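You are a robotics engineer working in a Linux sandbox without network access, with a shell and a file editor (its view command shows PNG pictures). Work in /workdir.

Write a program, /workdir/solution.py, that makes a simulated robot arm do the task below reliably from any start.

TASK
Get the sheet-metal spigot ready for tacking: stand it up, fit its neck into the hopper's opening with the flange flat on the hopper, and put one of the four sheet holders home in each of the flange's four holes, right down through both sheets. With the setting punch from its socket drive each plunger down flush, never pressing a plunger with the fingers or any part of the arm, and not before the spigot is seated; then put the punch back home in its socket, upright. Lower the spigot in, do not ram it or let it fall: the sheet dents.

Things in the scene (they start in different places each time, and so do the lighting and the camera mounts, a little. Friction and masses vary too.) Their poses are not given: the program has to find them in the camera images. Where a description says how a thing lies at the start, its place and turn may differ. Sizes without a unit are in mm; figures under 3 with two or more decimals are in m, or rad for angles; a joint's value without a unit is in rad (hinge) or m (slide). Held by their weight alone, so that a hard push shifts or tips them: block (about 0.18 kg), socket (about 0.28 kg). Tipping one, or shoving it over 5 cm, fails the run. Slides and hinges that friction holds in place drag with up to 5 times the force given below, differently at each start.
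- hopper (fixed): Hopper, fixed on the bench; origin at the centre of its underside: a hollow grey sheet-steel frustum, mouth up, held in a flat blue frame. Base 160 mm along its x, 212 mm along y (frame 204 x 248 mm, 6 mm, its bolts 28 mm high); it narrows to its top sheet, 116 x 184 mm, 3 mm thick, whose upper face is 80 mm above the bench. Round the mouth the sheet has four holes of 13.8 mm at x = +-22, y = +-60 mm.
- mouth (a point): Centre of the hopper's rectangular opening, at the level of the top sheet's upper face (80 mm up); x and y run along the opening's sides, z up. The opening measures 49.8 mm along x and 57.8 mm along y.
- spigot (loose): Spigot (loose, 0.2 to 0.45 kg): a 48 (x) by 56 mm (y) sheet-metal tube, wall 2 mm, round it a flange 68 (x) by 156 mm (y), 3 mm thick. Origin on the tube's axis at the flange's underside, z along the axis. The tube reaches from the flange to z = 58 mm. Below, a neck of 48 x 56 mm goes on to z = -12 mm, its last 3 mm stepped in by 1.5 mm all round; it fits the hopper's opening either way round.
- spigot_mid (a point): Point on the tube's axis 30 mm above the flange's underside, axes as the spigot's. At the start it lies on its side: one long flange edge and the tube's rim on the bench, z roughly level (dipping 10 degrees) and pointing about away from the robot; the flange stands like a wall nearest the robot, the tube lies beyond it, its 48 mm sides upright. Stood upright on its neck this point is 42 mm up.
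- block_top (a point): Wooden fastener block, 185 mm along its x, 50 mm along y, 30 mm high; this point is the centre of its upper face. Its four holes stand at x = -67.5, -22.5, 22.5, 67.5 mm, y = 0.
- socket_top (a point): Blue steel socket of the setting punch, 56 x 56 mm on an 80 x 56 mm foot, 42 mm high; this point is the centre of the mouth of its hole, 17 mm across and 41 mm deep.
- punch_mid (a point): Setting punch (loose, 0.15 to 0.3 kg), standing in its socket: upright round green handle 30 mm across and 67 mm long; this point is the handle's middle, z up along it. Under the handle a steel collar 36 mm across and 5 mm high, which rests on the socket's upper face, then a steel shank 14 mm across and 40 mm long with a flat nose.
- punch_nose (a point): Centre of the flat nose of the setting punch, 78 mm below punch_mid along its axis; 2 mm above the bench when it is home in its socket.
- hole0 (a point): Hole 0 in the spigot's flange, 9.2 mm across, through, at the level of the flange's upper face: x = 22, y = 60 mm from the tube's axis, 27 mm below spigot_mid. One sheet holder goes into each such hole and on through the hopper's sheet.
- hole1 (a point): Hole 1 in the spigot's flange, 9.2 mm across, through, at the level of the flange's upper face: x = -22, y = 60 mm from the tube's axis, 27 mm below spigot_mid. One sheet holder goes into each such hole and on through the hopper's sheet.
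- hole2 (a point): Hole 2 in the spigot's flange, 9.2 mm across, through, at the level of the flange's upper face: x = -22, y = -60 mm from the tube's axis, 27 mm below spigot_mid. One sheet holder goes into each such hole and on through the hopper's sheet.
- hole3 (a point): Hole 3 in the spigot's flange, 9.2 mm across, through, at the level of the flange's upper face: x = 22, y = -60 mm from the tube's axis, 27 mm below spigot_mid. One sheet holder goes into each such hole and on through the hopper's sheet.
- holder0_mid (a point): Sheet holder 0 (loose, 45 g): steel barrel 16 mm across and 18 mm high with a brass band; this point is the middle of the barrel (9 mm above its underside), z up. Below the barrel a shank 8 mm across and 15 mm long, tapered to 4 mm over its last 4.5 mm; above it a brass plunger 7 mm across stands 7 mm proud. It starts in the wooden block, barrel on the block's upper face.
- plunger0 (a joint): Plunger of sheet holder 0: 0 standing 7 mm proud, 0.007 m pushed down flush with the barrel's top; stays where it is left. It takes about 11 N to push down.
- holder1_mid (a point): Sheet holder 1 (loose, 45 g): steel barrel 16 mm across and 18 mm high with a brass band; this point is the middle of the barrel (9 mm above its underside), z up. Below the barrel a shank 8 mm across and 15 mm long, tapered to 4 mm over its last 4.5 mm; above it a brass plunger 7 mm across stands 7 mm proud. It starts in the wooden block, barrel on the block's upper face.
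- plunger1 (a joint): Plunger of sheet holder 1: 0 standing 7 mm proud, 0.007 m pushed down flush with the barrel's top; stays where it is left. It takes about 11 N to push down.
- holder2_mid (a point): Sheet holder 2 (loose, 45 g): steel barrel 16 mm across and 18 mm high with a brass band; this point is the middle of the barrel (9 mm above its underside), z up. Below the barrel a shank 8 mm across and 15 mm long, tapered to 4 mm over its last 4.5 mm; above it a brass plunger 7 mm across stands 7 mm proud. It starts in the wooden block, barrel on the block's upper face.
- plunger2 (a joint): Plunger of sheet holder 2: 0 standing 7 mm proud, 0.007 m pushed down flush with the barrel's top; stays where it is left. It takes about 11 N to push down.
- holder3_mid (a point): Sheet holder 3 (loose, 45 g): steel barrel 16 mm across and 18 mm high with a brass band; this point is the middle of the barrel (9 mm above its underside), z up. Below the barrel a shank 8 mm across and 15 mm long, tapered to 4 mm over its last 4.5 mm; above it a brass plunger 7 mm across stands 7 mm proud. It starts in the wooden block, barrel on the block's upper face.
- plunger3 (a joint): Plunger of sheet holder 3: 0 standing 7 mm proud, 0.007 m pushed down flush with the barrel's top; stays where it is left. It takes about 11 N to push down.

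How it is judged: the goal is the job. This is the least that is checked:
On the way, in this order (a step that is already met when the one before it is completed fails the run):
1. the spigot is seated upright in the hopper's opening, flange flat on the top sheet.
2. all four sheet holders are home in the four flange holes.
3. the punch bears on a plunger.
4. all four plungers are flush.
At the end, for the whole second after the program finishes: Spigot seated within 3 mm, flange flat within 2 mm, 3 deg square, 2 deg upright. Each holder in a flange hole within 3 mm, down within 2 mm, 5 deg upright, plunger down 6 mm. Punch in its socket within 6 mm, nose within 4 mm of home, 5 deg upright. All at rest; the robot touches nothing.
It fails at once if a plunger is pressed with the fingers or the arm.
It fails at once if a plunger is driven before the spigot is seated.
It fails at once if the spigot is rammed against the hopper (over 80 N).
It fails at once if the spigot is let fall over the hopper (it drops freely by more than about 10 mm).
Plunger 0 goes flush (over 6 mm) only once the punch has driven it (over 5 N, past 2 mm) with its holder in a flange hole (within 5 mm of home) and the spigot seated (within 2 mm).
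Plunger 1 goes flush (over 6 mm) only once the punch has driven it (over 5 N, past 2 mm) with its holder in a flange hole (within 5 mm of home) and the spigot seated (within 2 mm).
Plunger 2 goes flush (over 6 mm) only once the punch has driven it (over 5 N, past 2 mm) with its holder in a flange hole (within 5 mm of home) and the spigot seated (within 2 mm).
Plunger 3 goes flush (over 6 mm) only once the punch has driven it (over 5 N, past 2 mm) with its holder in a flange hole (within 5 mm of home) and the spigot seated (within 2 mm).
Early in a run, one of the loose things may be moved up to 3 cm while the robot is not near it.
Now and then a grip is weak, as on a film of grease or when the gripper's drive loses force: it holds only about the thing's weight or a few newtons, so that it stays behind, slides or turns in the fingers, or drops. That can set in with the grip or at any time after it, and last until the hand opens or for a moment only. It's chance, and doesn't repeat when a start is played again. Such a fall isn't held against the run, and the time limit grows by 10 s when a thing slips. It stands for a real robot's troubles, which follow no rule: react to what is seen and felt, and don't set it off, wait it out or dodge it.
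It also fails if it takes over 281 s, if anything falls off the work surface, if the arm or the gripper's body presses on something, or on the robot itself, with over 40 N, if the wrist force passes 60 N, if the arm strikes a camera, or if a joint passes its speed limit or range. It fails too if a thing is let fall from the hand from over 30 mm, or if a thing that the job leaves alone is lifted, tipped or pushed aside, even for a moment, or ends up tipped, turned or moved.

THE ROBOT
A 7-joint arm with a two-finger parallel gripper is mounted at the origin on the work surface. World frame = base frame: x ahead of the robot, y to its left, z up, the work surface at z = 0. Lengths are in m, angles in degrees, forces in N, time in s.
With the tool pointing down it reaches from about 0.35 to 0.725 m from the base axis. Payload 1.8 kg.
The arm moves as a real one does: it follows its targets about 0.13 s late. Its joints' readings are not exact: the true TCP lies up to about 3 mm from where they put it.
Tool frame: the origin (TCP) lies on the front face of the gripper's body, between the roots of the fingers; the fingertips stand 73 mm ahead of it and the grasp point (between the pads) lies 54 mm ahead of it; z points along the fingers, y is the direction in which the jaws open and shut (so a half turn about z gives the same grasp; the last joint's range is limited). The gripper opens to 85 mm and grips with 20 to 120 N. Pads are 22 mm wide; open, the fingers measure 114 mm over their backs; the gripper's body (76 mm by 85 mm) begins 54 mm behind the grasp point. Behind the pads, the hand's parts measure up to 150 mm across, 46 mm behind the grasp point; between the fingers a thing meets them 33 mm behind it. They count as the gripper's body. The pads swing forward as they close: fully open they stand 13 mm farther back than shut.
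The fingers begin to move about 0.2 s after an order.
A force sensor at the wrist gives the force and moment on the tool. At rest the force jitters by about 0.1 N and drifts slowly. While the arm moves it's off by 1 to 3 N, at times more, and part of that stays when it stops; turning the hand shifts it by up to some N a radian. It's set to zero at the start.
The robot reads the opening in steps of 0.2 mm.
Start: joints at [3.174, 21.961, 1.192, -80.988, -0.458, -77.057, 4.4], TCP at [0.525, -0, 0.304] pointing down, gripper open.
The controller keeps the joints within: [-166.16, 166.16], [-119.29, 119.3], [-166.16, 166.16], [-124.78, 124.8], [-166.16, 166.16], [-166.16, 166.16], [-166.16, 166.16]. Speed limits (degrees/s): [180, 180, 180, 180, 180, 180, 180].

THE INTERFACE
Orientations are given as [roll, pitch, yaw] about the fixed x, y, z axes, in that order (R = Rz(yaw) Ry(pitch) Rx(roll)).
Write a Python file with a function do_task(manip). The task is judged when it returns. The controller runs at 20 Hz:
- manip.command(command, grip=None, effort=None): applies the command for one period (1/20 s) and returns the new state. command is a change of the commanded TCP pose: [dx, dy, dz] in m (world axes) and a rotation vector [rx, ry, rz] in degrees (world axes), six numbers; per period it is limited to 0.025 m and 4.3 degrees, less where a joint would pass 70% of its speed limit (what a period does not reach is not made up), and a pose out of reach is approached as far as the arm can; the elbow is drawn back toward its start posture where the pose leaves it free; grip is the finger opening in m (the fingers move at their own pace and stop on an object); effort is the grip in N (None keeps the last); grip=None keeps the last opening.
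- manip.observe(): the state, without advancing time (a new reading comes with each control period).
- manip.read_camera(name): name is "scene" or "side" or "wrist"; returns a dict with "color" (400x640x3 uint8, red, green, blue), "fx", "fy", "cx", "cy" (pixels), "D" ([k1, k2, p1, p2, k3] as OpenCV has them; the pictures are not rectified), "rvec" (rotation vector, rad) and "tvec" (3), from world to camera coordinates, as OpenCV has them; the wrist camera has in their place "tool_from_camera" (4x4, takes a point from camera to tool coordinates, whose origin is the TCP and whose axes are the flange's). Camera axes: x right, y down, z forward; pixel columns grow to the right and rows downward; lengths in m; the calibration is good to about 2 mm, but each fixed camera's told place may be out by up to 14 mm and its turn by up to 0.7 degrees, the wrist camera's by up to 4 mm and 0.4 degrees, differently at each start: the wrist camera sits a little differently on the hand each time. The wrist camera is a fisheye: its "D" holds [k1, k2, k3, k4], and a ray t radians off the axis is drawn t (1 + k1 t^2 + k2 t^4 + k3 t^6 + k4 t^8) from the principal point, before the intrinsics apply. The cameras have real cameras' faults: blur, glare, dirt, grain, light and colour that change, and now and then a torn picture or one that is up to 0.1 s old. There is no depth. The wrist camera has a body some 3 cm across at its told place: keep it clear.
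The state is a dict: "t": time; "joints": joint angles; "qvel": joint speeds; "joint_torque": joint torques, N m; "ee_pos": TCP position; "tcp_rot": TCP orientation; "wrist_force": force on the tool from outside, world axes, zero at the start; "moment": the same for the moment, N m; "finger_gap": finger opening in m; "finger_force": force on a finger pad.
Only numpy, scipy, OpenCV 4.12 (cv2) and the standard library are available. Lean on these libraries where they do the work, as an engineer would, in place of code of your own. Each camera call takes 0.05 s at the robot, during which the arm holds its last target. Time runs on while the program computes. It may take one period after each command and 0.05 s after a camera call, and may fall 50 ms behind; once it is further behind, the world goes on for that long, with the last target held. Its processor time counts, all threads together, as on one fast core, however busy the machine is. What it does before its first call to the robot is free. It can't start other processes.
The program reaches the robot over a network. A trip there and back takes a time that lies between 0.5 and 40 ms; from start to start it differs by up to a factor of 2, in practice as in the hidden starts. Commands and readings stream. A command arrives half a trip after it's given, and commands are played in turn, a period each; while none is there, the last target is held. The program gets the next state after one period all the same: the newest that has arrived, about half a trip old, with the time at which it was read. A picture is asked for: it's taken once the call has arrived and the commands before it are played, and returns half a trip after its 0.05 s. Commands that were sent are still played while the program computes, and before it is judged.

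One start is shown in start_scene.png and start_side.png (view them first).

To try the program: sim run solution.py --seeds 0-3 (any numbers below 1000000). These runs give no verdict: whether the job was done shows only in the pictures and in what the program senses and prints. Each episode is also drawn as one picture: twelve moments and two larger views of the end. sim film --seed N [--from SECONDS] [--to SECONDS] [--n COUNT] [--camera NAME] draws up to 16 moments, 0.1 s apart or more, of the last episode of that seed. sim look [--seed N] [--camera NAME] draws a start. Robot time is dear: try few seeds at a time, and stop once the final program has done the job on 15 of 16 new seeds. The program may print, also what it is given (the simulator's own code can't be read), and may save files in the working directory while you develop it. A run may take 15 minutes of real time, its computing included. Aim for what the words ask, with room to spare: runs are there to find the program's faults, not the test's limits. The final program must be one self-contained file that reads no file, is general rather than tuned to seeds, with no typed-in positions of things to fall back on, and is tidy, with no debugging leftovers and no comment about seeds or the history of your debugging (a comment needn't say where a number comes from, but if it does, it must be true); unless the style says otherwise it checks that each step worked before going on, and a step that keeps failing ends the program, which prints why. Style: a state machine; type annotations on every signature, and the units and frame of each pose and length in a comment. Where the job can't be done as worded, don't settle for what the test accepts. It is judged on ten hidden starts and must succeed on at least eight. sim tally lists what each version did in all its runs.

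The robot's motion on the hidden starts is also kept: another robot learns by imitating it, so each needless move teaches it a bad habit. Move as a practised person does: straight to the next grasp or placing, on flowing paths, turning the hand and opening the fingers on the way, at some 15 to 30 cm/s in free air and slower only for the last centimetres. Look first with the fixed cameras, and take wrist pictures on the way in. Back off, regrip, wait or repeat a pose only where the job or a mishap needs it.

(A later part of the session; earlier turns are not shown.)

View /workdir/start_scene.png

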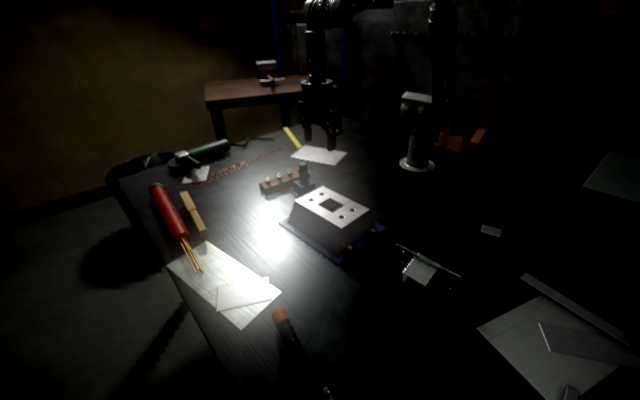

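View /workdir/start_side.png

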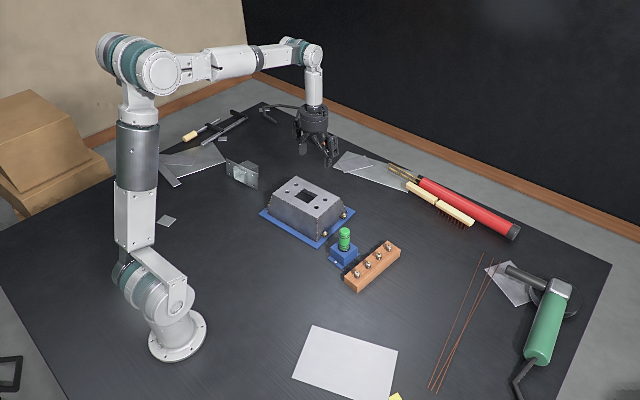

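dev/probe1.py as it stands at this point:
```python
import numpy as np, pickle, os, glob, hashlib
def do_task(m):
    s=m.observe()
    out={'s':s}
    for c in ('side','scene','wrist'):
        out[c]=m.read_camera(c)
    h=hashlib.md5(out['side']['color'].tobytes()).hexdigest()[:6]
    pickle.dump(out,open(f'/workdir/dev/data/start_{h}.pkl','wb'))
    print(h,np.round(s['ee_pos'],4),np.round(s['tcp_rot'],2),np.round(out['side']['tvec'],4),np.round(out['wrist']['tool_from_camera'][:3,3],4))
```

```bash
cd /workdir; cat > dev/part1.py <<'E'
from __future__ import annotations

from dataclasses import dataclass, field
from typing import Any, Callable, Iterator, Optional, Sequence

import cv2
import numpy as np
from scipy.spatial.transform import Rotation

cv2.setNumThreads(1)

Array = np.ndarray
MM = 1e-3
DEG = np.pi / 180
UP = np.array([0.0, 0.0, 1.0])


# ---------------------------------------------------------------- poses

def pose(position: Sequence[float] = (0, 0, 0), rotation: Optional[Array] = None) -> Array:
    """4x4 pose from a position (m) and a rotation matrix."""
    result = np.eye(4)
    result[:3, 3] = position
    if rotation is not None:
        result[:3, :3] = rotation
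    return result


def turn(vector: Sequence[float]) -> Array:
    """Rotation matrix of a rotation vector (rad)."""
    return cv2.Rodrigues(np.asarray(vector, float))[0]


def turn_vector(rotation: Array) -> Array:
    """Rotation vector (rad) of a rotation matrix."""
    return Rotation.from_matrix(rotation).as_rotvec()


def about_y(angle: float) -> Array:
    """Rotation by an angle (rad) about y."""
    return turn((0, angle, 0))


def about_z(angle: float) -> Array:
    """Rotation by an angle (rad) about z."""
    return turn((0, 0, angle))


def apply(frame: Array, points: Array) -> Array:
    """Takes points (m) from a frame's own coordinates to those its pose is given in."""
    return np.asarray(points) @ frame[:3, :3].T + frame[:3, 3]


def shifted(frame: Array, offset: Sequence[float]) -> Array:
    """The pose moved by an offset (m, in the axes the pose is given in)."""
    return pose(frame[:3, 3] + offset, frame[:3, :3])


def heading(frame: Array) -> float:
    """Yaw (rad) of a pose, read from its y axis so that a pitch does not change it."""
    return float(np.arctan2(-frame[0, 1], frame[1, 1]))


def wrap(angle: float, period: float = 2 * np.pi) -> float:
    """The angle (rad) brought to within half a period of zero."""
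    return (angle + period / 2) % period - period / 2


def norm(vector: Array) -> float:
    return float(np.linalg.norm(vector))


# ---------------------------------------------------------------- shapes of the things

class Shape:
    """Edges, convex solids and coloured spots of a thing, in its own frame.

    The building methods take mm, as the drawings do; everything is stored in m.
    """

    def __init__(self, spacing: float) -> None:
        self.spacing = spacing                       # mm between edge samples
        self.points = np.zeros((0, 3))
        self.tangents = np.zeros((0, 3))
        self.solids: list[Array] = []                # rows [normal, offset]: inside where n.p < offset
        self.rods: list[Array] = []                  # [x, y, radius, z0, z1], outlined anew for each view
        self.paint: list[tuple[str, Array, float]] = []   # colour, points, weight

    def _add(self, points: Array, tangents: Array) -> None:
        self.points = np.vstack([self.points, points * MM])
        self.tangents = np.vstack([self.tangents, np.broadcast_to(tangents, points.shape)])

    def line(self, a: Sequence[float], b: Sequence[float], sparse: float = 1.0) -> None:
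        span = np.subtract(b, a)
        count = max(1, round(norm(span) / (self.spacing * sparse)))
        self._add(a + np.outer((np.arange(count) + 0.5) / count, span), span / norm(span))

    def rectangle(self, dx: float, dy: float, z: float, sparse: float = 1.0) -> None:
        corners = corners_of(dx, dy, z)
        for a, b in zip(corners, np.roll(corners, 1, axis=0)):
            self.line(a, b, sparse)

    def circle(self, x: float, y: float, z: float, across: float, count: int = 12) -> None:
        angle = (np.arange(count) + 0.5) * 2 * np.pi / count
        c, s = np.cos(angle), np.sin(angle)
        self._add(np.c_[x + across / 2 * c, y + across / 2 * s, 0 * c + z], np.c_[-s, c, 0 * c])

    def solid(self, low: Array, high: Array) -> None:
        """A convex solid between two level polygons (anticlockwise, mm) that hides what is behind it."""
        normals = np.cross(np.roll(low, -1, axis=0) - low, high - low)
        normals = np.vstack([normals / np.linalg.norm(normals, axis=1, keepdims=True), -UP, UP])
        offsets = (normals * np.vstack([low, low[:1], high[:1]])).sum(axis=1)
        self.solids.append(np.c_[normals, (offsets - 0.15) * MM])

    def box(self, dx: float, dy: float, z0: float, z1: float, sparse: float = 1.0) -> None:
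        low, high = corners_of(dx, dy, z0), corners_of(dx, dy, z1)
        self.solid(low, high)
        self.rectangle(dx, dy, z0, sparse)
        self.rectangle(dx, dy, z1, sparse)
        if z1 - z0 > 8:
            for a, b in zip(low, high):
                self.line(a, b, sparse)

    def rod(self, x: float, y: float, across: float, z0: float, z1: float) -> None:
        angle = np.arange(12) * np.pi / 6
        ring = np.c_[x + across / 2 * np.cos(angle), y + across / 2 * np.sin(angle), 0 * angle]
        self.solid(ring + z0 * UP, ring + z1 * UP)
        self.rods.append(np.array([x, y, across / 2, z0, z1]) * MM)

    def spots(self, colour: str, points: Sequence[Sequence[float]], weight: float) -> None:
        self.paint.append((colour, np.array(points, float) * MM, weight))

    def hides(self, eye: Array, points: Array) -> Array:
        """Which points the solids hide from the eye (both in m, own frame)."""
        hidden = np.zeros(len(points), bool)
        for solid in self.solids:
            rate = (eye - points) @ solid[:, :3].T
            rate[np.abs(rate) < 1e-12] = 1e-12
            share = (solid[:, 3] - points @ solid[:, :3].T) / rate
            enter = np.where(rate < 0, share, 0.0).max(axis=1)
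            leave = np.where(rate > 0, share, 1.0).min(axis=1)
            hidden |= enter < leave
        return hidden

    def outline(self, eye: Array) -> tuple[Array, Array]:
        """Points (m) and tangents of the edges that show from the eye (m), all in the own frame."""
        points, tangents = [self.points], [self.tangents]
        for x, y, radius, z0, z1 in self.rods:
            away = eye[:2] - (x, y)
            if norm(away) > 1.2 * radius:
                count = max(2, round((z1 - z0) / (self.spacing * MM)))
                z = z0 + (z1 - z0) * (np.arange(count) + 0.5) / count
                for side in (-1, 1):
                    angle = np.arctan2(away[1], away[0]) + side * np.arccos(radius / norm(away))
                    points.append(np.c_[0 * z + x + radius * np.cos(angle), 0 * z + y + radius * np.sin(angle), z])
                    tangents.append(np.tile(UP, (count, 1)))
        points, tangents = np.vstack(points), np.vstack(tangents)
        sight = eye - points
        end_on = np.abs((sight * tangents).sum(axis=1)) > 0.97 * np.linalg.norm(sight, axis=1)
        shows = ~(self.hides(eye, points) | end_on)
        return points[shows], tangents[shows]


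def corners_of(dx: float, dy: float, z: float) -> Array:
    """Corners, anticlockwise, of a level rectangle centred on the z axis (unit as given)."""
    return np.array([[dx, dy, 2 * z], [-dx, dy, 2 * z], [-dx, -dy, 2 * z], [dx, -dy, 2 * z]]) / 2


def ring_of(dx: float, dy: float, z: float, count: int) -> Array:
    """Points spread along a level rectangle centred on the z axis (unit as given)."""
    corners = corners_of(dx, dy, z)
    return np.vstack([np.linspace(a, b, count, endpoint=False)
                      for a, b in zip(corners, np.roll(corners, 1, axis=0))])


FLANGE_HOLES = np.array([[22, 60, 3], [-22, 60, 3], [-22, -60, 3], [22, -60, 3]]) * MM   # spigot frame
BLOCK_HOLES = np.array([[x, 0, 0] for x in (-67.5, -22.5, 22.5, 67.5)]) * MM             # block frame


def hopper_shape() -> Shape:
    """Origin at the mouth."""
    shape = Shape(5)
    base, top = corners_of(160, 212, -80), corners_of(116, 184, 0)
    shape.solid(base, top)
    shape.rectangle(116, 184, 0, 1.5)
    shape.rectangle(49.8, 57.8, 0, 0.7)
    shape.solid(corners_of(204, 248, -80), corners_of(204, 248, -74))
    shape.rectangle(204, 248, -75, 2.5)
    for x, y, _ in FLANGE_HOLES / MM:
        shape.circle(x, y, 0, 13.8)
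    shape.spots("blue", ring_of(184, 232, -74, 6), 1.5)
    shape.spots("blue", np.vstack([ring_of(80, 140, 0, 2), ring_of(250, 294, -80, 4)]), -1.0)
    return shape


def spigot_shape() -> Shape:
    """Origin on the axis at the flange's underside."""
    shape = Shape(4)
    shape.box(68, 156, 0, 3, 1.5)
    shape.box(48, 56, 3, 58)
    shape.rectangle(44, 52, 58, 1.5)
    shape.box(48, 56, -10, 0, 1.5)
    for x, y, z in FLANGE_HOLES / MM:
        shape.circle(x, y, z, 9.2, 10)
    return shape


def add_holder(shape: Shape, x: float, y: float, z: float) -> None:
    """Adds a sheet holder with its barrel's underside at x, y, z (mm), its shank left out."""
    shape.rod(x, y, 16, z, z + 18)
    shape.circle(x, y, z, 16, 16)
    shape.circle(x, y, z + 18, 16, 16)
    shape.rod(x, y, 7, z + 18, z + 25)
    shape.circle(x, y, z + 25, 7, 8)


def holder_shape(shank: bool) -> Shape:
    """Origin on the axis at the barrel's underside."""
    shape = Shape(2)
    add_holder(shape, 0, 0, 0)
    if shank:
        shape.rod(0, 0, 8, -10.5, 0)
    return shape


def block_shape(filled: Sequence[int]) -> Shape:
    """Origin at the centre of the upper face; holders stand in the holes named."""
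    shape = Shape(5)
    shape.box(185, 50, -30, 0)
    for index in filled:
        add_holder(shape, *(BLOCK_HOLES[index] / MM))
    shape.spots("wood", [(x, y, 0) for x in (-84, -45, 0, 45, 84) for y in (-17, 17)], 1.0)
    shape.spots("wood", ring_of(250, 120, -15, 4), -1.0)
    return shape


def add_punch(shape: Shape, z: float, shank: bool) -> None:
    """Adds the punch with its nose at the height z (mm)."""
    shape.rod(0, 0, 30, z + 45, z + 110)
    shape.circle(0, 0, z + 110.5, 29, 24)
    shape.rod(0, 0, 36, z + 40, z + 45)
    shape.circle(0, 0, z + 40, 36, 24)
    shape.circle(0, 0, z + 45, 36, 24)
    if shank:
        shape.rod(0, 0, 14, z, z + 40)
        shape.circle(0, 0, z, 14, 16)
    shape.spots("green", [(0, 0, z + h) for h in (65, 80, 95, 108)], 1.0)
    shape.spots("green", ring_of(80, 80, z + 90, 2), -1.0)


def punch_shape() -> Shape:
    """Origin at the nose."""
    shape = Shape(3)
    add_punch(shape, 0, True)
    return shape


def socket_shape(with_punch: bool) -> Shape:
    """Origin at the mouth of the hole. The foot is left out, so that a quarter turn changes nothing."""
    shape = Shape(3)
    shape.solid(corners_of(56, 56, -42), corners_of(56, 56, 0))
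    shape.rectangle(56, 56, 0)
    for corner in corners_of(56, 56, 0):
        shape.line(corner, corner - 36 * UP, 1.5)
    shape.spots("blue", ring_of(44, 44, -8, 2), 0.7)
    if with_punch:
        add_punch(shape, -40, False)
    else:
        shape.circle(0, 0, 0, 17, 24)
    return shape


def hand_shape(gap: float) -> Shape:
    """What the fingers hide at an opening (m). Origin at the grasp point, tool axes."""
    shape = Shape(5)
    half = gap / MM / 2
    for side in (-1, 1):
        for dx, inner, outer, z0, z1 in ((25, half - 0.5, half + 10, -22, 21), (32, half + 6, half + 20, -30, 4),
                                         (42, half * 0.6, half + 36, -60, -22)):
            middle = np.array([0, side * (inner + outer) / 2, 0])
            shape.solid(corners_of(dx, outer - inner, z0) + middle, corners_of(dx, outer - inner, z1) + middle)
    return shape


# ---------------------------------------------------------------- pictures

Placed = tuple[Shape, Array]     # a shape and its pose in the world


class View:
    """A rectified picture and the camera it was taken with."""

    def __init__(self, image: Array, valid: Array, matrix: Array, camera: Array) -> None:
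        self.image = cv2.GaussianBlur(image.astype(np.float32), (0, 0), 0.7)
        self.valid = valid                  # pixels that hold picture
        self.matrix = matrix                # pinhole intrinsics, px
        self.camera = camera                # camera in the world, m
        self.blockers: list[Placed] = []    # what is known to stand in the way
        self._edges: Optional[Array] = None
        self._colours: dict[str, Array] = {}

    def projection(self) -> Array:
        """3x4 matrix from world points (m) to homogeneous pixels."""
        return self.matrix @ np.linalg.inv(self.camera)[:3]

    def pixels(self, points: Array) -> Array:
        """Pixels of world points (m)."""
        projection = self.projection()
        image = points @ projection[:, :3].T + projection[:, 3]
        return image[..., :2] / np.maximum(image[..., 2:], 1e-3)

    def shows(self, points: Array) -> Array:
        """Which world points (m) lie in the picture, clear of the blockers."""
        column, row = np.rint(self.pixels(points)).T
        height, width = self.valid.shape
        shows = self.valid[np.clip(row, 0, height - 1).astype(int), np.clip(column, 0, width - 1).astype(int)]
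        for shape, frame in self.blockers:
            inverse = np.linalg.inv(frame)
            shows &= ~shape.hides(apply(inverse, self.camera[:3, 3]), apply(inverse, points))
        return shows

    def outline(self, shape: Shape, frame: Array, clip: bool = True) -> tuple[Array, Array]:
        """Edge points (m, the shape's frame) of a shape at a world pose, and their normals in the picture."""
        points, tangents = shape.outline(apply(np.linalg.inv(frame), self.camera[:3, 3]))
        if clip:
            shows = self.shows(apply(frame, points))
            points, tangents = points[shows], tangents[shows]
        along = self.pixels(apply(frame, points + tangents * MM)) - self.pixels(apply(frame, points))
        along /= np.linalg.norm(along, axis=1, keepdims=True) + 1e-9
        return points, np.c_[-along[:, 1], along[:, 0]]

    def edges(self) -> Array:
        """Thin edges as two channels: strength (0 to 1) times cosine and sine of twice the normal's angle."""
        if self._edges is None:
            smooth = cv2.GaussianBlur(self.image, (0, 0), 0.7)
            dx, dy = cv2.Sobel(smooth, cv2.CV_32F, 1, 0), cv2.Sobel(smooth, cv2.CV_32F, 0, 1)
            mean = np.full((1, 3), 1 / 3, np.float32)
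            xx, yy, xy = (cv2.transform(product, mean) for product in (dx * dx, dy * dy, dx * dy))
            size = cv2.sqrt(xx + yy)
            thin = cv2.Canny((8 * dx).astype(np.int16), (8 * dy).astype(np.int16), 8, 8, L2gradient=True) > 0
            floor = 3.5 * float(np.median(size[::4, ::4][self.valid[::4, ::4]])) + 2
            weight = (thin & self.valid) / (size * size + floor * floor)
            self._edges = cv2.merge([(xx - yy) * weight, 2 * xy * weight]).astype(np.float32)
        return self._edges

    def colour(self, name: str) -> Array:
        """How much (0 to 1) each pixel has of a colour, the light's tint taken out."""
        if not self._colours:
            smooth = cv2.GaussianBlur(self.image, (0, 0), 1.0)
            sample = smooth[::6, ::6][self.valid[::6, ::6]] + 4
            tint = np.median(sample / sample.mean(axis=1, keepdims=True), axis=0)
            red, green, blue = (channel / float(t) for channel, t in zip(cv2.split(smooth), tint))
            level = (red + green + blue) / 3 + 12
            for key, excess in (("blue", np.minimum(blue - red, 3 * (blue - green))),
                                ("green", 1.5 * (green - np.maximum(red, blue))),
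                                ("wood", np.minimum(red - blue, 4 * (green - blue)))):
                self._colours[key] = np.clip((excess / level - 0.08) / 0.25, 0, 1) * self.valid
        return self._colours[name]


class Lens:
    """Rectifies one camera's pictures."""

    def __init__(self, shot: dict[str, Any]) -> None:
        told = np.array([[shot["fx"], 0, shot["cx"]], [0, shot["fy"], shot["cy"]], [0, 0, 1.0]])
        distortion = np.asarray(shot["D"], float)
        height, width = shot["color"].shape[:2]
        self.matrix = told.copy()
        if "tool_from_camera" in shot:
            size = (int(1.25 * width), int(1.25 * height))
            self.matrix[:2, 2] = np.array(size) / 2
            self.maps = cv2.fisheye.initUndistortRectifyMap(told, distortion, np.eye(3), self.matrix, size, cv2.CV_32FC1)
        else:
            self.maps = cv2.initUndistortRectifyMap(told, distortion, None, told, (width, height), cv2.CV_32FC1)
        inside = cv2.remap(np.ones((height, width), np.uint8), *self.maps, cv2.INTER_NEAREST)
        self.valid = cv2.erode(inside, np.ones((7, 7), np.uint8), borderValue=0) > 0

    def view(self, image: Array, camera: Array) -> View:
        """The view of a raw picture taken from a camera pose (world, m)."""
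        flat = cv2.remap(image, *self.maps, cv2.INTER_LINEAR, borderMode=cv2.BORDER_REPLICATE)
        return View(flat, self.valid, self.matrix, camera)


# ---------------------------------------------------------------- finding and fitting shapes

@dataclass
class Fit:
    frame: Array        # pose of the shape in the world, m
    match: float        # share of its visible edge samples that lie on an edge in the picture
    count: int          # number of those samples
    paint: float        # how well its colours agree, about 0 to 1

    @property
    def merit(self) -> float:
        return self.match * min(1.0, self.count / 40) + 0.3 * self.paint


def gather(view: View, layer: Array, points: Array, places: Array) -> Array:
    """Values of an image layer at world points (m) moved by each of the places (m): places x points."""
    projection = view.projection()
    a = (points @ projection[:, :3].T + projection[:, 3]).astype(np.float32)
    b = (places @ projection[:, :3].T).astype(np.float32)
    depth = 1 / np.maximum(b[:, 2:3] + a[:, 2], 1e-3)
    return cv2.remap(layer, (b[:, 0:1] + a[:, 0]) * depth, (b[:, 1:2] + a[:, 1]) * depth, cv2.INTER_NEAREST)


def paint_score(view: View, shape: Shape, rotation: Array, places: Array) -> Array:
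    """How well the shape's colours agree with the picture at each place (m, world)."""
    score = np.zeros(len(places))
    for colour, points, weight in shape.paint:
        score += weight * gather(view, view.colour(colour), points @ rotation.T, places).mean(axis=1)
    return score


def search(view: View, shape: Shape, rotations: Sequence[Array], places: Array, step: float,
           count: int, edges: bool = True) -> list[Array]:
    """The best few distinct poses among all rotations at all places (m, world, a step in m apart)."""
    scores = np.array([0.5 * paint_score(view, shape, rotation, places) for rotation in rotations])
    if edges:
        distance = norm(places.mean(axis=0) - view.camera[:3, 3])
        blur = max(1.0, 0.55 * step * view.matrix[0, 0] / distance)
        layer = cv2.GaussianBlur(view.edges(), (0, 0), blur) * (2.5 * blur)
        tiles = np.unique(np.floor((places - places.min(axis=0)) / (0.3 * distance)) @ (1, 100, 0), return_inverse=True)[1]
        for tile in range(tiles.max() + 1):
            members = np.flatnonzero(tiles == tile)
            middle = places[members].mean(axis=0)
            for row, rotation in enumerate(rotations):
                points, normals = view.outline(shape, pose(middle, rotation), clip=False)
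                keep = np.linspace(0, len(points) - 1, min(len(points), 110)).astype(int)
                x, y = normals[keep].T
                wanted = np.c_[x * x - y * y, 2 * x * y].astype(np.float32).ravel()
                found = gather(view, layer, points[keep] @ rotation.T, places[members])
                scores[row, members] += found.reshape(len(members), -1) @ wanted / len(keep)
    best = []
    for _ in range(count):
        row, column = np.unravel_index(scores.argmax(), scores.shape)
        best.append(pose(places[column], rotations[row]))
        alike = [np.trace(rotation.T @ rotations[row]) > 2.85 for rotation in rotations]
        scores[np.ix_(alike, np.linalg.norm(places - places[column], axis=1) < 3.1 * step)] = -np.inf
    return best


def edge_candidates(view: View, pixels: Array, normals: Array, reach: int) -> tuple[Array, Array]:
    """Offsets (px) and strengths (0 to 1) of the picture's edges along the normal at each pixel."""
    across = np.arange(-reach - 2, reach + 3, dtype=np.float32)
    tangents = np.c_[normals[:, 1], -normals[:, 0]]
    profile = 0
    for along in (-1.5, 0.0, 1.5):
        grid = ((pixels + along * tangents)[:, None] + across[:, None] * normals[:, None]).astype(np.float32)
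        profile = profile + cv2.remap(view.image, grid, None, cv2.INTER_LINEAR, borderMode=cv2.BORDER_REPLICATE) / 3
    slope = np.linalg.norm(profile[:, 2:] - profile[:, :-2], axis=2)
    left, centre, right = slope[:, :-2], slope[:, 1:-1], slope[:, 2:]
    peak = (centre > left) & (centre >= right)
    offsets = across[2:-2] + np.where(peak, 0.5 * (left - right) / np.minimum(left - 2 * centre + right, -1e-6), 0)
    floor = 3 * np.percentile(slope, 25) + 2
    strengths = peak * centre ** 2 / (centre ** 2 + floor ** 2) * np.sqrt(centre / (slope.max(axis=1, keepdims=True) + 1e-6))
    return offsets, strengths


def refine(view: View, shape: Shape, start: Array, freedom: Array, axes: Array = np.eye(3),
           blurs: Sequence[float] = (4.0, 2.0, 1.0)) -> Fit:
    """Pulls a shape's edges onto the picture's, from a starting pose (world, m).

    The freedom says how far the pose may be expected to move along (m) and about (rad) the axes
    (columns, world); the blurs are the tolerances (px) of the successive passes.
    """
    def moved(change: Array) -> Array:
        return pose(start[:3, 3] + axes @ change[:3], turn(axes @ change[3:]) @ start[:3, :3])

    change = np.zeros(6)
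    for blur in blurs:
        frame = moved(change)
        points, normals = view.outline(shape, frame)
        if len(points) < 8:
            return Fit(start, 0.0, 0, 0.0)
        pixels = view.pixels(apply(frame, points))
        offsets, strengths = edge_candidates(view, pixels, normals, int(2.5 * blur) + 3)
        jacobian = np.array([((view.pixels(apply(moved(change + 1e-5 * unit), points)) - pixels) * normals).sum(axis=1)
                             for unit in np.eye(6)]).T / 1e-5
        step = np.zeros(6)
        for _ in range(8):
            misses = offsets - (jacobian @ step)[:, None]
            pulls = strengths * np.exp(-0.5 * (misses / blur) ** 2)
            pulls /= pulls.sum(axis=1, keepdims=True) + 0.15
            weighted = jacobian.T / (2 * blur) ** 2
            step = np.linalg.solve(weighted * pulls.sum(axis=1) @ jacobian + np.diag(freedom ** -2.0),
                                   weighted @ (pulls * offsets).sum(axis=1) - change / freedom ** 2)
        change += step
    frame = moved(change)
    misses = offsets - (jacobian @ step)[:, None]
    match = float((strengths * np.exp(-0.5 * (misses / 1.2) ** 2)).max(axis=1).mean())
    return Fit(frame, match, len(points), float(paint_score(view, shape, frame[:3, :3], frame[None, :3, 3])[0]))


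def disc(centre: Array, radius: float, step: float) -> Array:
    """A level grid of places (m, world) within a radius (m) of a centre."""
    line = step * np.arange(-int(radius / step), int(radius / step) + 1)
    grid = np.stack(np.meshgrid(line, line, [0.0]), axis=-1).reshape(-1, 3)
    return centre + grid[np.linalg.norm(grid, axis=1) <= radius]


def freedom_of(shift: Sequence[float], twist: Sequence[float]) -> Array:
    """Expected changes of a pose, from mm along and degrees about three axes, in m and rad."""
    return np.r_[np.array(shift) * MM, np.array(twist) * DEG]


ON_BENCH_FAR = freedom_of((10, 10, 0.5), (0.1, 0.1, 8))     # fixed cameras: the height is taken as known
ON_BENCH = freedom_of((10, 10, 3), (0.3, 0.3, 8))           # wrist camera: its own height is uncertain


def locate(view: View, shape: Shape, guess: Array, radius: float, swing: float, freedom: Array = ON_BENCH) -> Fit:
    """Finds a shape within a radius (m) and a swing about the vertical (rad) of a guessed pose (world)."""
    pixel = norm(guess[:3, 3] - view.camera[:3, 3]) / view.matrix[0, 0]      # m per px
    step = max(1.5 * pixel, min(3 * MM, radius / 5))
    yaws = np.linspace(-swing, swing, 1 + 2 * int(np.ceil(swing / (3 * DEG))))
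    starts = search(view, shape, [about_z(yaw) @ guess[:3, :3] for yaw in yaws], disc(guess[:3, 3], radius, step), step, 3)
    blurs = (3.0, 1.7, 1.0) if step > 3 * pixel else (1.5, 1.0)
    return max((refine(view, shape, start, freedom, blurs=blurs) for start in starts), key=lambda fit: fit.merit)


def within_reach(height: float, step: float) -> Array:
    """A grid of places (m, world) at a height over the part of the bench that the arm reaches."""
    places = disc(height * UP, 0.76, step)
    return places[(np.hypot(places[:, 0], places[:, 1]) > 0.33) & (places[:, 0] > 0.15)]


def find_by_colour(view: View, shape: Shape, height: float, period: float, step: float) -> Fit:
    """Finds a coloured thing anywhere in reach; its origin is at a height (m) and its yaw repeats after a period (rad)."""
    rotations = [about_z(yaw) for yaw in np.arange(-period / 2, period / 2, 10 * DEG)]
    starts = search(view, shape, rotations, within_reach(height, step), step, 2, edges=False)
    swing = 45 * DEG if period < np.pi else 12 * DEG
    return max((locate(view, shape, start, 25 * MM, swing, ON_BENCH_FAR) for start in starts), key=lambda fit: fit.merit)


SPIGOT_DIP = np.arctan2(10, 55)                                       # rad, resting on flange edge and rim
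SPIGOT_LYING = pose((0, 0, (34 * np.cos(SPIGOT_DIP) + 3 * np.sin(SPIGOT_DIP)) * MM), about_y(np.pi / 2 + SPIGOT_DIP))
E
cat > dev/viz.py <<'E'
import numpy as np,cv2
def draw(view,items,scale=2,crop=None,gamma=0.7):
    im=np.clip(view.image[...,::-1],0,255)
    im=(255*(im/max(im.max(),1))**gamma).astype(np.uint8)
    im=cv2.resize(im,None,fx=scale,fy=scale,interpolation=cv2.INTER_CUBIC)
    allp=[]
    for k,(sh,fr) in enumerate(items):
        p,n=view.outline(sh,fr)
        uv=(view.pixels(p@fr[:3,:3].T+fr[:3,3])+.5)*scale-.5; allp.append(uv)
        for u in uv: cv2.circle(im,(int(u[0]*8),int(u[1]*8)),8,[(0,0,255),(0,255,255),(255,0,255),(0,255,0)][k%4],-1,cv2.LINE_AA,3)
    if crop is not None:
        a=np.vstack(allp); c=(a.min(0)+a.max(0))/2 if len(a) else np.array(im.shape[1::-1])/2
        im=cv2.getRectSubPix(im,crop,(float(round(c[0]))+.5,float(round(c[1]))+.5))
    return im
def sheet(I,cols,path='/workdir/m.png'):
    I=list(I)
    while len(I)%cols: I.append(np.zeros_like(I[0]))
    cv2.imwrite(path,np.vstack([np.hstack(I[i:i+cols]) for i in range(0,len(I),cols)]))
E
cat > dev/t1.py <<'E'
import sys,pickle,time; sys.path.insert(0,'/workdir/dev')
from part1 import *; from viz import *
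np.set_printoptions(precision=3,suppress=True,linewidth=170)
H,S,B,K=hopper_shape(),spigot_shape(),block_shape(range(4)),socket_shape(True)
I=[]
for i in range(20):
    d=pickle.load(open(f'dev/data/start_{i}.pkl','rb'))['side']
    t=time.process_time()
    v=Lens(d).view(d['color'],np.linalg.inv(pose(d['tvec'],turn(d['rvec']))))
    h=find_by_colour(v,H,.08,np.pi,.014);b=find_by_colour(v,B,.03,np.pi,.012);k=find_by_colour(v,K,.042,np.pi/2,.01)
    t1=time.process_time()
    pl=within_reach(SPIGOT_LYING[2,3],.006)
    for f,r in ((h,.17),(b,.11),(k,.1)): pl=pl[np.linalg.norm(pl[:,:2]-f.frame[:2,3],axis=1)>r]
    st=search(v,S,[about_z(y)@SPIGOT_LYING[:3,:3] for y in np.arange(-60,71,8)*DEG],pl,.006,8)
    fs=[refine(v,S,s,ON_BENCH_FAR,blurs=(1.5,1)) for s in st]
    s=max(fs,key=lambda f:f.merit)
    print(i,'%.2f %.2f'%(t1-t,time.process_time()-t1),*['| %s %4.0f m%.2f p%.2f'%(f.frame[:2,3],heading(f.frame)/DEG,f.match,f.paint) for f in (h,b,k,s)],np.array([f.match for f in fs]).round(2))
    I.append(draw(v,[(H,h.frame),(B,b.frame),(K,k.frame),(S,s.frame)],2)[260:660,380:940])
sheet(I,4)
E
python3 dev/t1.py
```

View /workdir/m.png

```text
0 0.21 0.87 | [0.548 0.062]  -17 m0.92 p0.82 | [ 0.425 -0.389]  -32 m0.49 p1.00 | [ 0.487 -0.128]  -10 m0.61 p1.61 | [0.416 0.342]    6 m0.78 p0.00 [0.78 0.52 0.77 0.46 0.31 0.33 0.39 0.43]
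1 0.33 0.85 | [0.651 0.003]   15 m0.86 p0.78 | [ 0.477 -0.204]  -11 m0.54 p1.00 | [ 0.587 -0.342]   -0 m0.79 p1.52 | [0.518 0.304]  -17 m0.71 p0.00 [0.71 0.59 0.44 0.41 0.45 0.54 0.59 0.53]
2 0.33 0.86 | [ 0.631 -0.018]  -14 m0.92 p0.81 | [ 0.469 -0.42 ]  -36 m0.51 p0.99 | [ 0.578 -0.221]    2 m0.65 p1.52 | [0.5   0.411]  -13 m0.67 p0.00 [0.67 0.42 0.43 0.43 0.41 0.41 0.42 0.4 ]
3 0.34 0.86 | [0.461 0.052]    3 m0.94 p0.85 | [ 0.508 -0.278]   22 m0.64 p1.00 | [ 0.443 -0.157]  -76 m0.65 p1.52 | [0.466 0.323]    3 m0.78 p0.00 [0.78 0.42 0.54 0.43 0.23 0.41 0.43 0.3 ]
4 0.34 0.88 | [0.682 0.084]  -14 m0.68 p0.91 | [ 0.5   -0.307]  -21 m0.50 p1.00 | [ 0.599 -0.238]  -96 m0.65 p1.52 | [0.511 0.218]  -24 m0.67 p0.00 [0.67 0.5  0.47 0.44 0.49 0.48 0.49 0.37]
5 0.34 0.89 | [ 0.708 -0.009]   -7 m0.85 p0.87 | [ 0.459 -0.444]    5 m0.67 p0.46 | [ 0.61  -0.235]  -76 m0.71 p0.91 | [0.496 0.244]  -35 m0.71 p0.00 [0.71 0.47 0.43 0.58 0.5  0.5  0.48 0.51]
6 0.33 0.86 | [ 0.67  -0.045]   -4 m0.87 p0.80 | [ 0.413 -0.366]   -8 m0.60 p1.00 | [ 0.62  -0.264]    8 m0.68 p1.54 | [0.409 0.362]    6 m0.71 p0.00 [0.71 0.44 0.45 0.49 0.47 0.46 0.47 0.37]
7 0.33 0.82 | [0.592 0.027]   -9 m0.94 p0.86 | [ 0.57  -0.157]  -15 m0.49 p0.82 | [ 0.519 -0.329]  -90 m0.71 p1.20 | [0.524 0.334]   24 m0.78 p0.00 [0.78 0.3  0.38 0.47 0.48 0.48 0.35 0.39]
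8 0.34 0.84 | [0.552 0.001]   10 m0.95 p0.79 | [ 0.458 -0.375]  -17 m0.55 p1.00 | [ 0.488 -0.244]   -5 m0.67 p1.48 | [0.439 0.266]    7 m0.79 p0.00 [0.79 0.31 0.46 0.3  0.28 0.3  0.46 0.33]
9 0.34 0.84 | [0.626 0.057]   10 m0.89 p0.82 | [ 0.413 -0.3  ]   -4 m0.55 p1.00 | [ 0.527 -0.149]    9 m0.64 p1.52 | [0.478 0.407]    1 m0.73 p0.00 [0.73 0.54 0.72 0.46 0.71 0.26 0.4  0.47]
10 0.35 0.83 | [0.61  0.002]  -12 m0.94 p0.87 | [ 0.508 -0.212]   -1 m0.53 p1.00 | [ 0.53  -0.306]   15 m0.70 p1.57 | [0.518 0.271]   -8 m0.75 p0.00 [0.75 0.46 0.47 0.47 0.54 0.33 0.4  0.46]
11 0.33 0.79 | [ 0.452 -0.085]  -16 m0.92 p0.56 | [ 0.552 -0.307]    3 m0.52 p0.83 | [ 0.429 -0.423]   12 m0.71 p1.48 | [0.534 0.389]  -23 m0.67 p0.00 [0.67 0.46 0.46 0.4  0.66 0.51 0.42 0.46]
12 0.37 0.82 | [0.605 0.039]  -10 m0.93 p0.83 | [ 0.525 -0.16 ]   11 m0.63 p0.97 | [ 0.549 -0.323]    1 m0.72 p1.52 | [0.528 0.352]  -11 m0.74 p0.00 [0.74 0.53 0.39 0.52 0.51 0.33 0.48 0.49]
13 0.34 0.79 | [0.503 0.035]   -8 m0.96 p0.87 | [ 0.594 -0.204]   27 m0.64 p1.00 | [ 0.406 -0.317]   -5 m0.66 p1.52 | [0.406 0.38 ]  -16 m0.68 p0.00 [0.68 0.34 0.39 0.26 0.27 0.34 0.46 0.27]
14 0.35 0.80 | [ 0.49  -0.085]   13 m0.96 p0.80 | [ 0.56  -0.278]   -1 m0.61 p1.00 | [ 0.426 -0.4  ]    0 m0.69 p1.52 | [0.377 0.215]   20 m0.81 p0.00 [0.8  0.45 0.8  0.43 0.24 0.25 0.46 0.81]
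15 0.37 0.84 | [ 0.571 -0.064]  -16 m0.94 p0.89 | [ 0.543 -0.25 ]  -19 m0.63 p1.00 | [ 0.506 -0.401]   14 m0.83 p1.49 | [0.428 0.375]  -16 m0.68 p0.00 [0.68 0.29 0.4  0.42 0.42 0.4  0.41 0.33]
16 0.33 0.94 | [ 0.566 -0.121]   -5 m0.94 p0.82 | [ 0.549 -0.343]   15 m0.66 p0.97 | [ 0.491 -0.445]  -73 m0.81 p1.49 | [0.359 0.31 ]   32 m0.82 p0.00 [0.82 0.49 0.46 0.44 0.43 0.4  0.47 0.45]
17 0.34 0.91 | [ 0.53  -0.104]   -4 m0.95 p0.80 | [ 0.416 -0.286]  -23 m0.55 p1.00 | [ 0.435 -0.404]  -16 m0.63 p1.52 | [0.435 0.197]   12 m0.65 p0.00 [0.65 0.48 0.47 0.46 0.48 0.46 0.38 0.42]
18 0.34 0.81 | [ 0.509 -0.089]  -14 m0.96 p0.88 | [ 0.467 -0.322]    3 m0.56 p0.69 | [ 0.479 -0.426]  -18 m0.69 p1.31 | [0.533 0.382]   -8 m0.74 p0.00 [0.74 0.73 0.37 0.33 0.43 0.3  0.73 0.36]
19 0.37 0.86 | [ 0.486 -0.083]  -15 m0.96 p0.88 | [ 0.527 -0.321]   -9 m0.51 p0.99 | [ 0.434 -0.438]    3 m0.72 p1.58 | [0.525 0.322]    1 m0.77 p0.00 [0.77 0.45 0.42 0.5  0.22 0.29 0.21 0.49]
```

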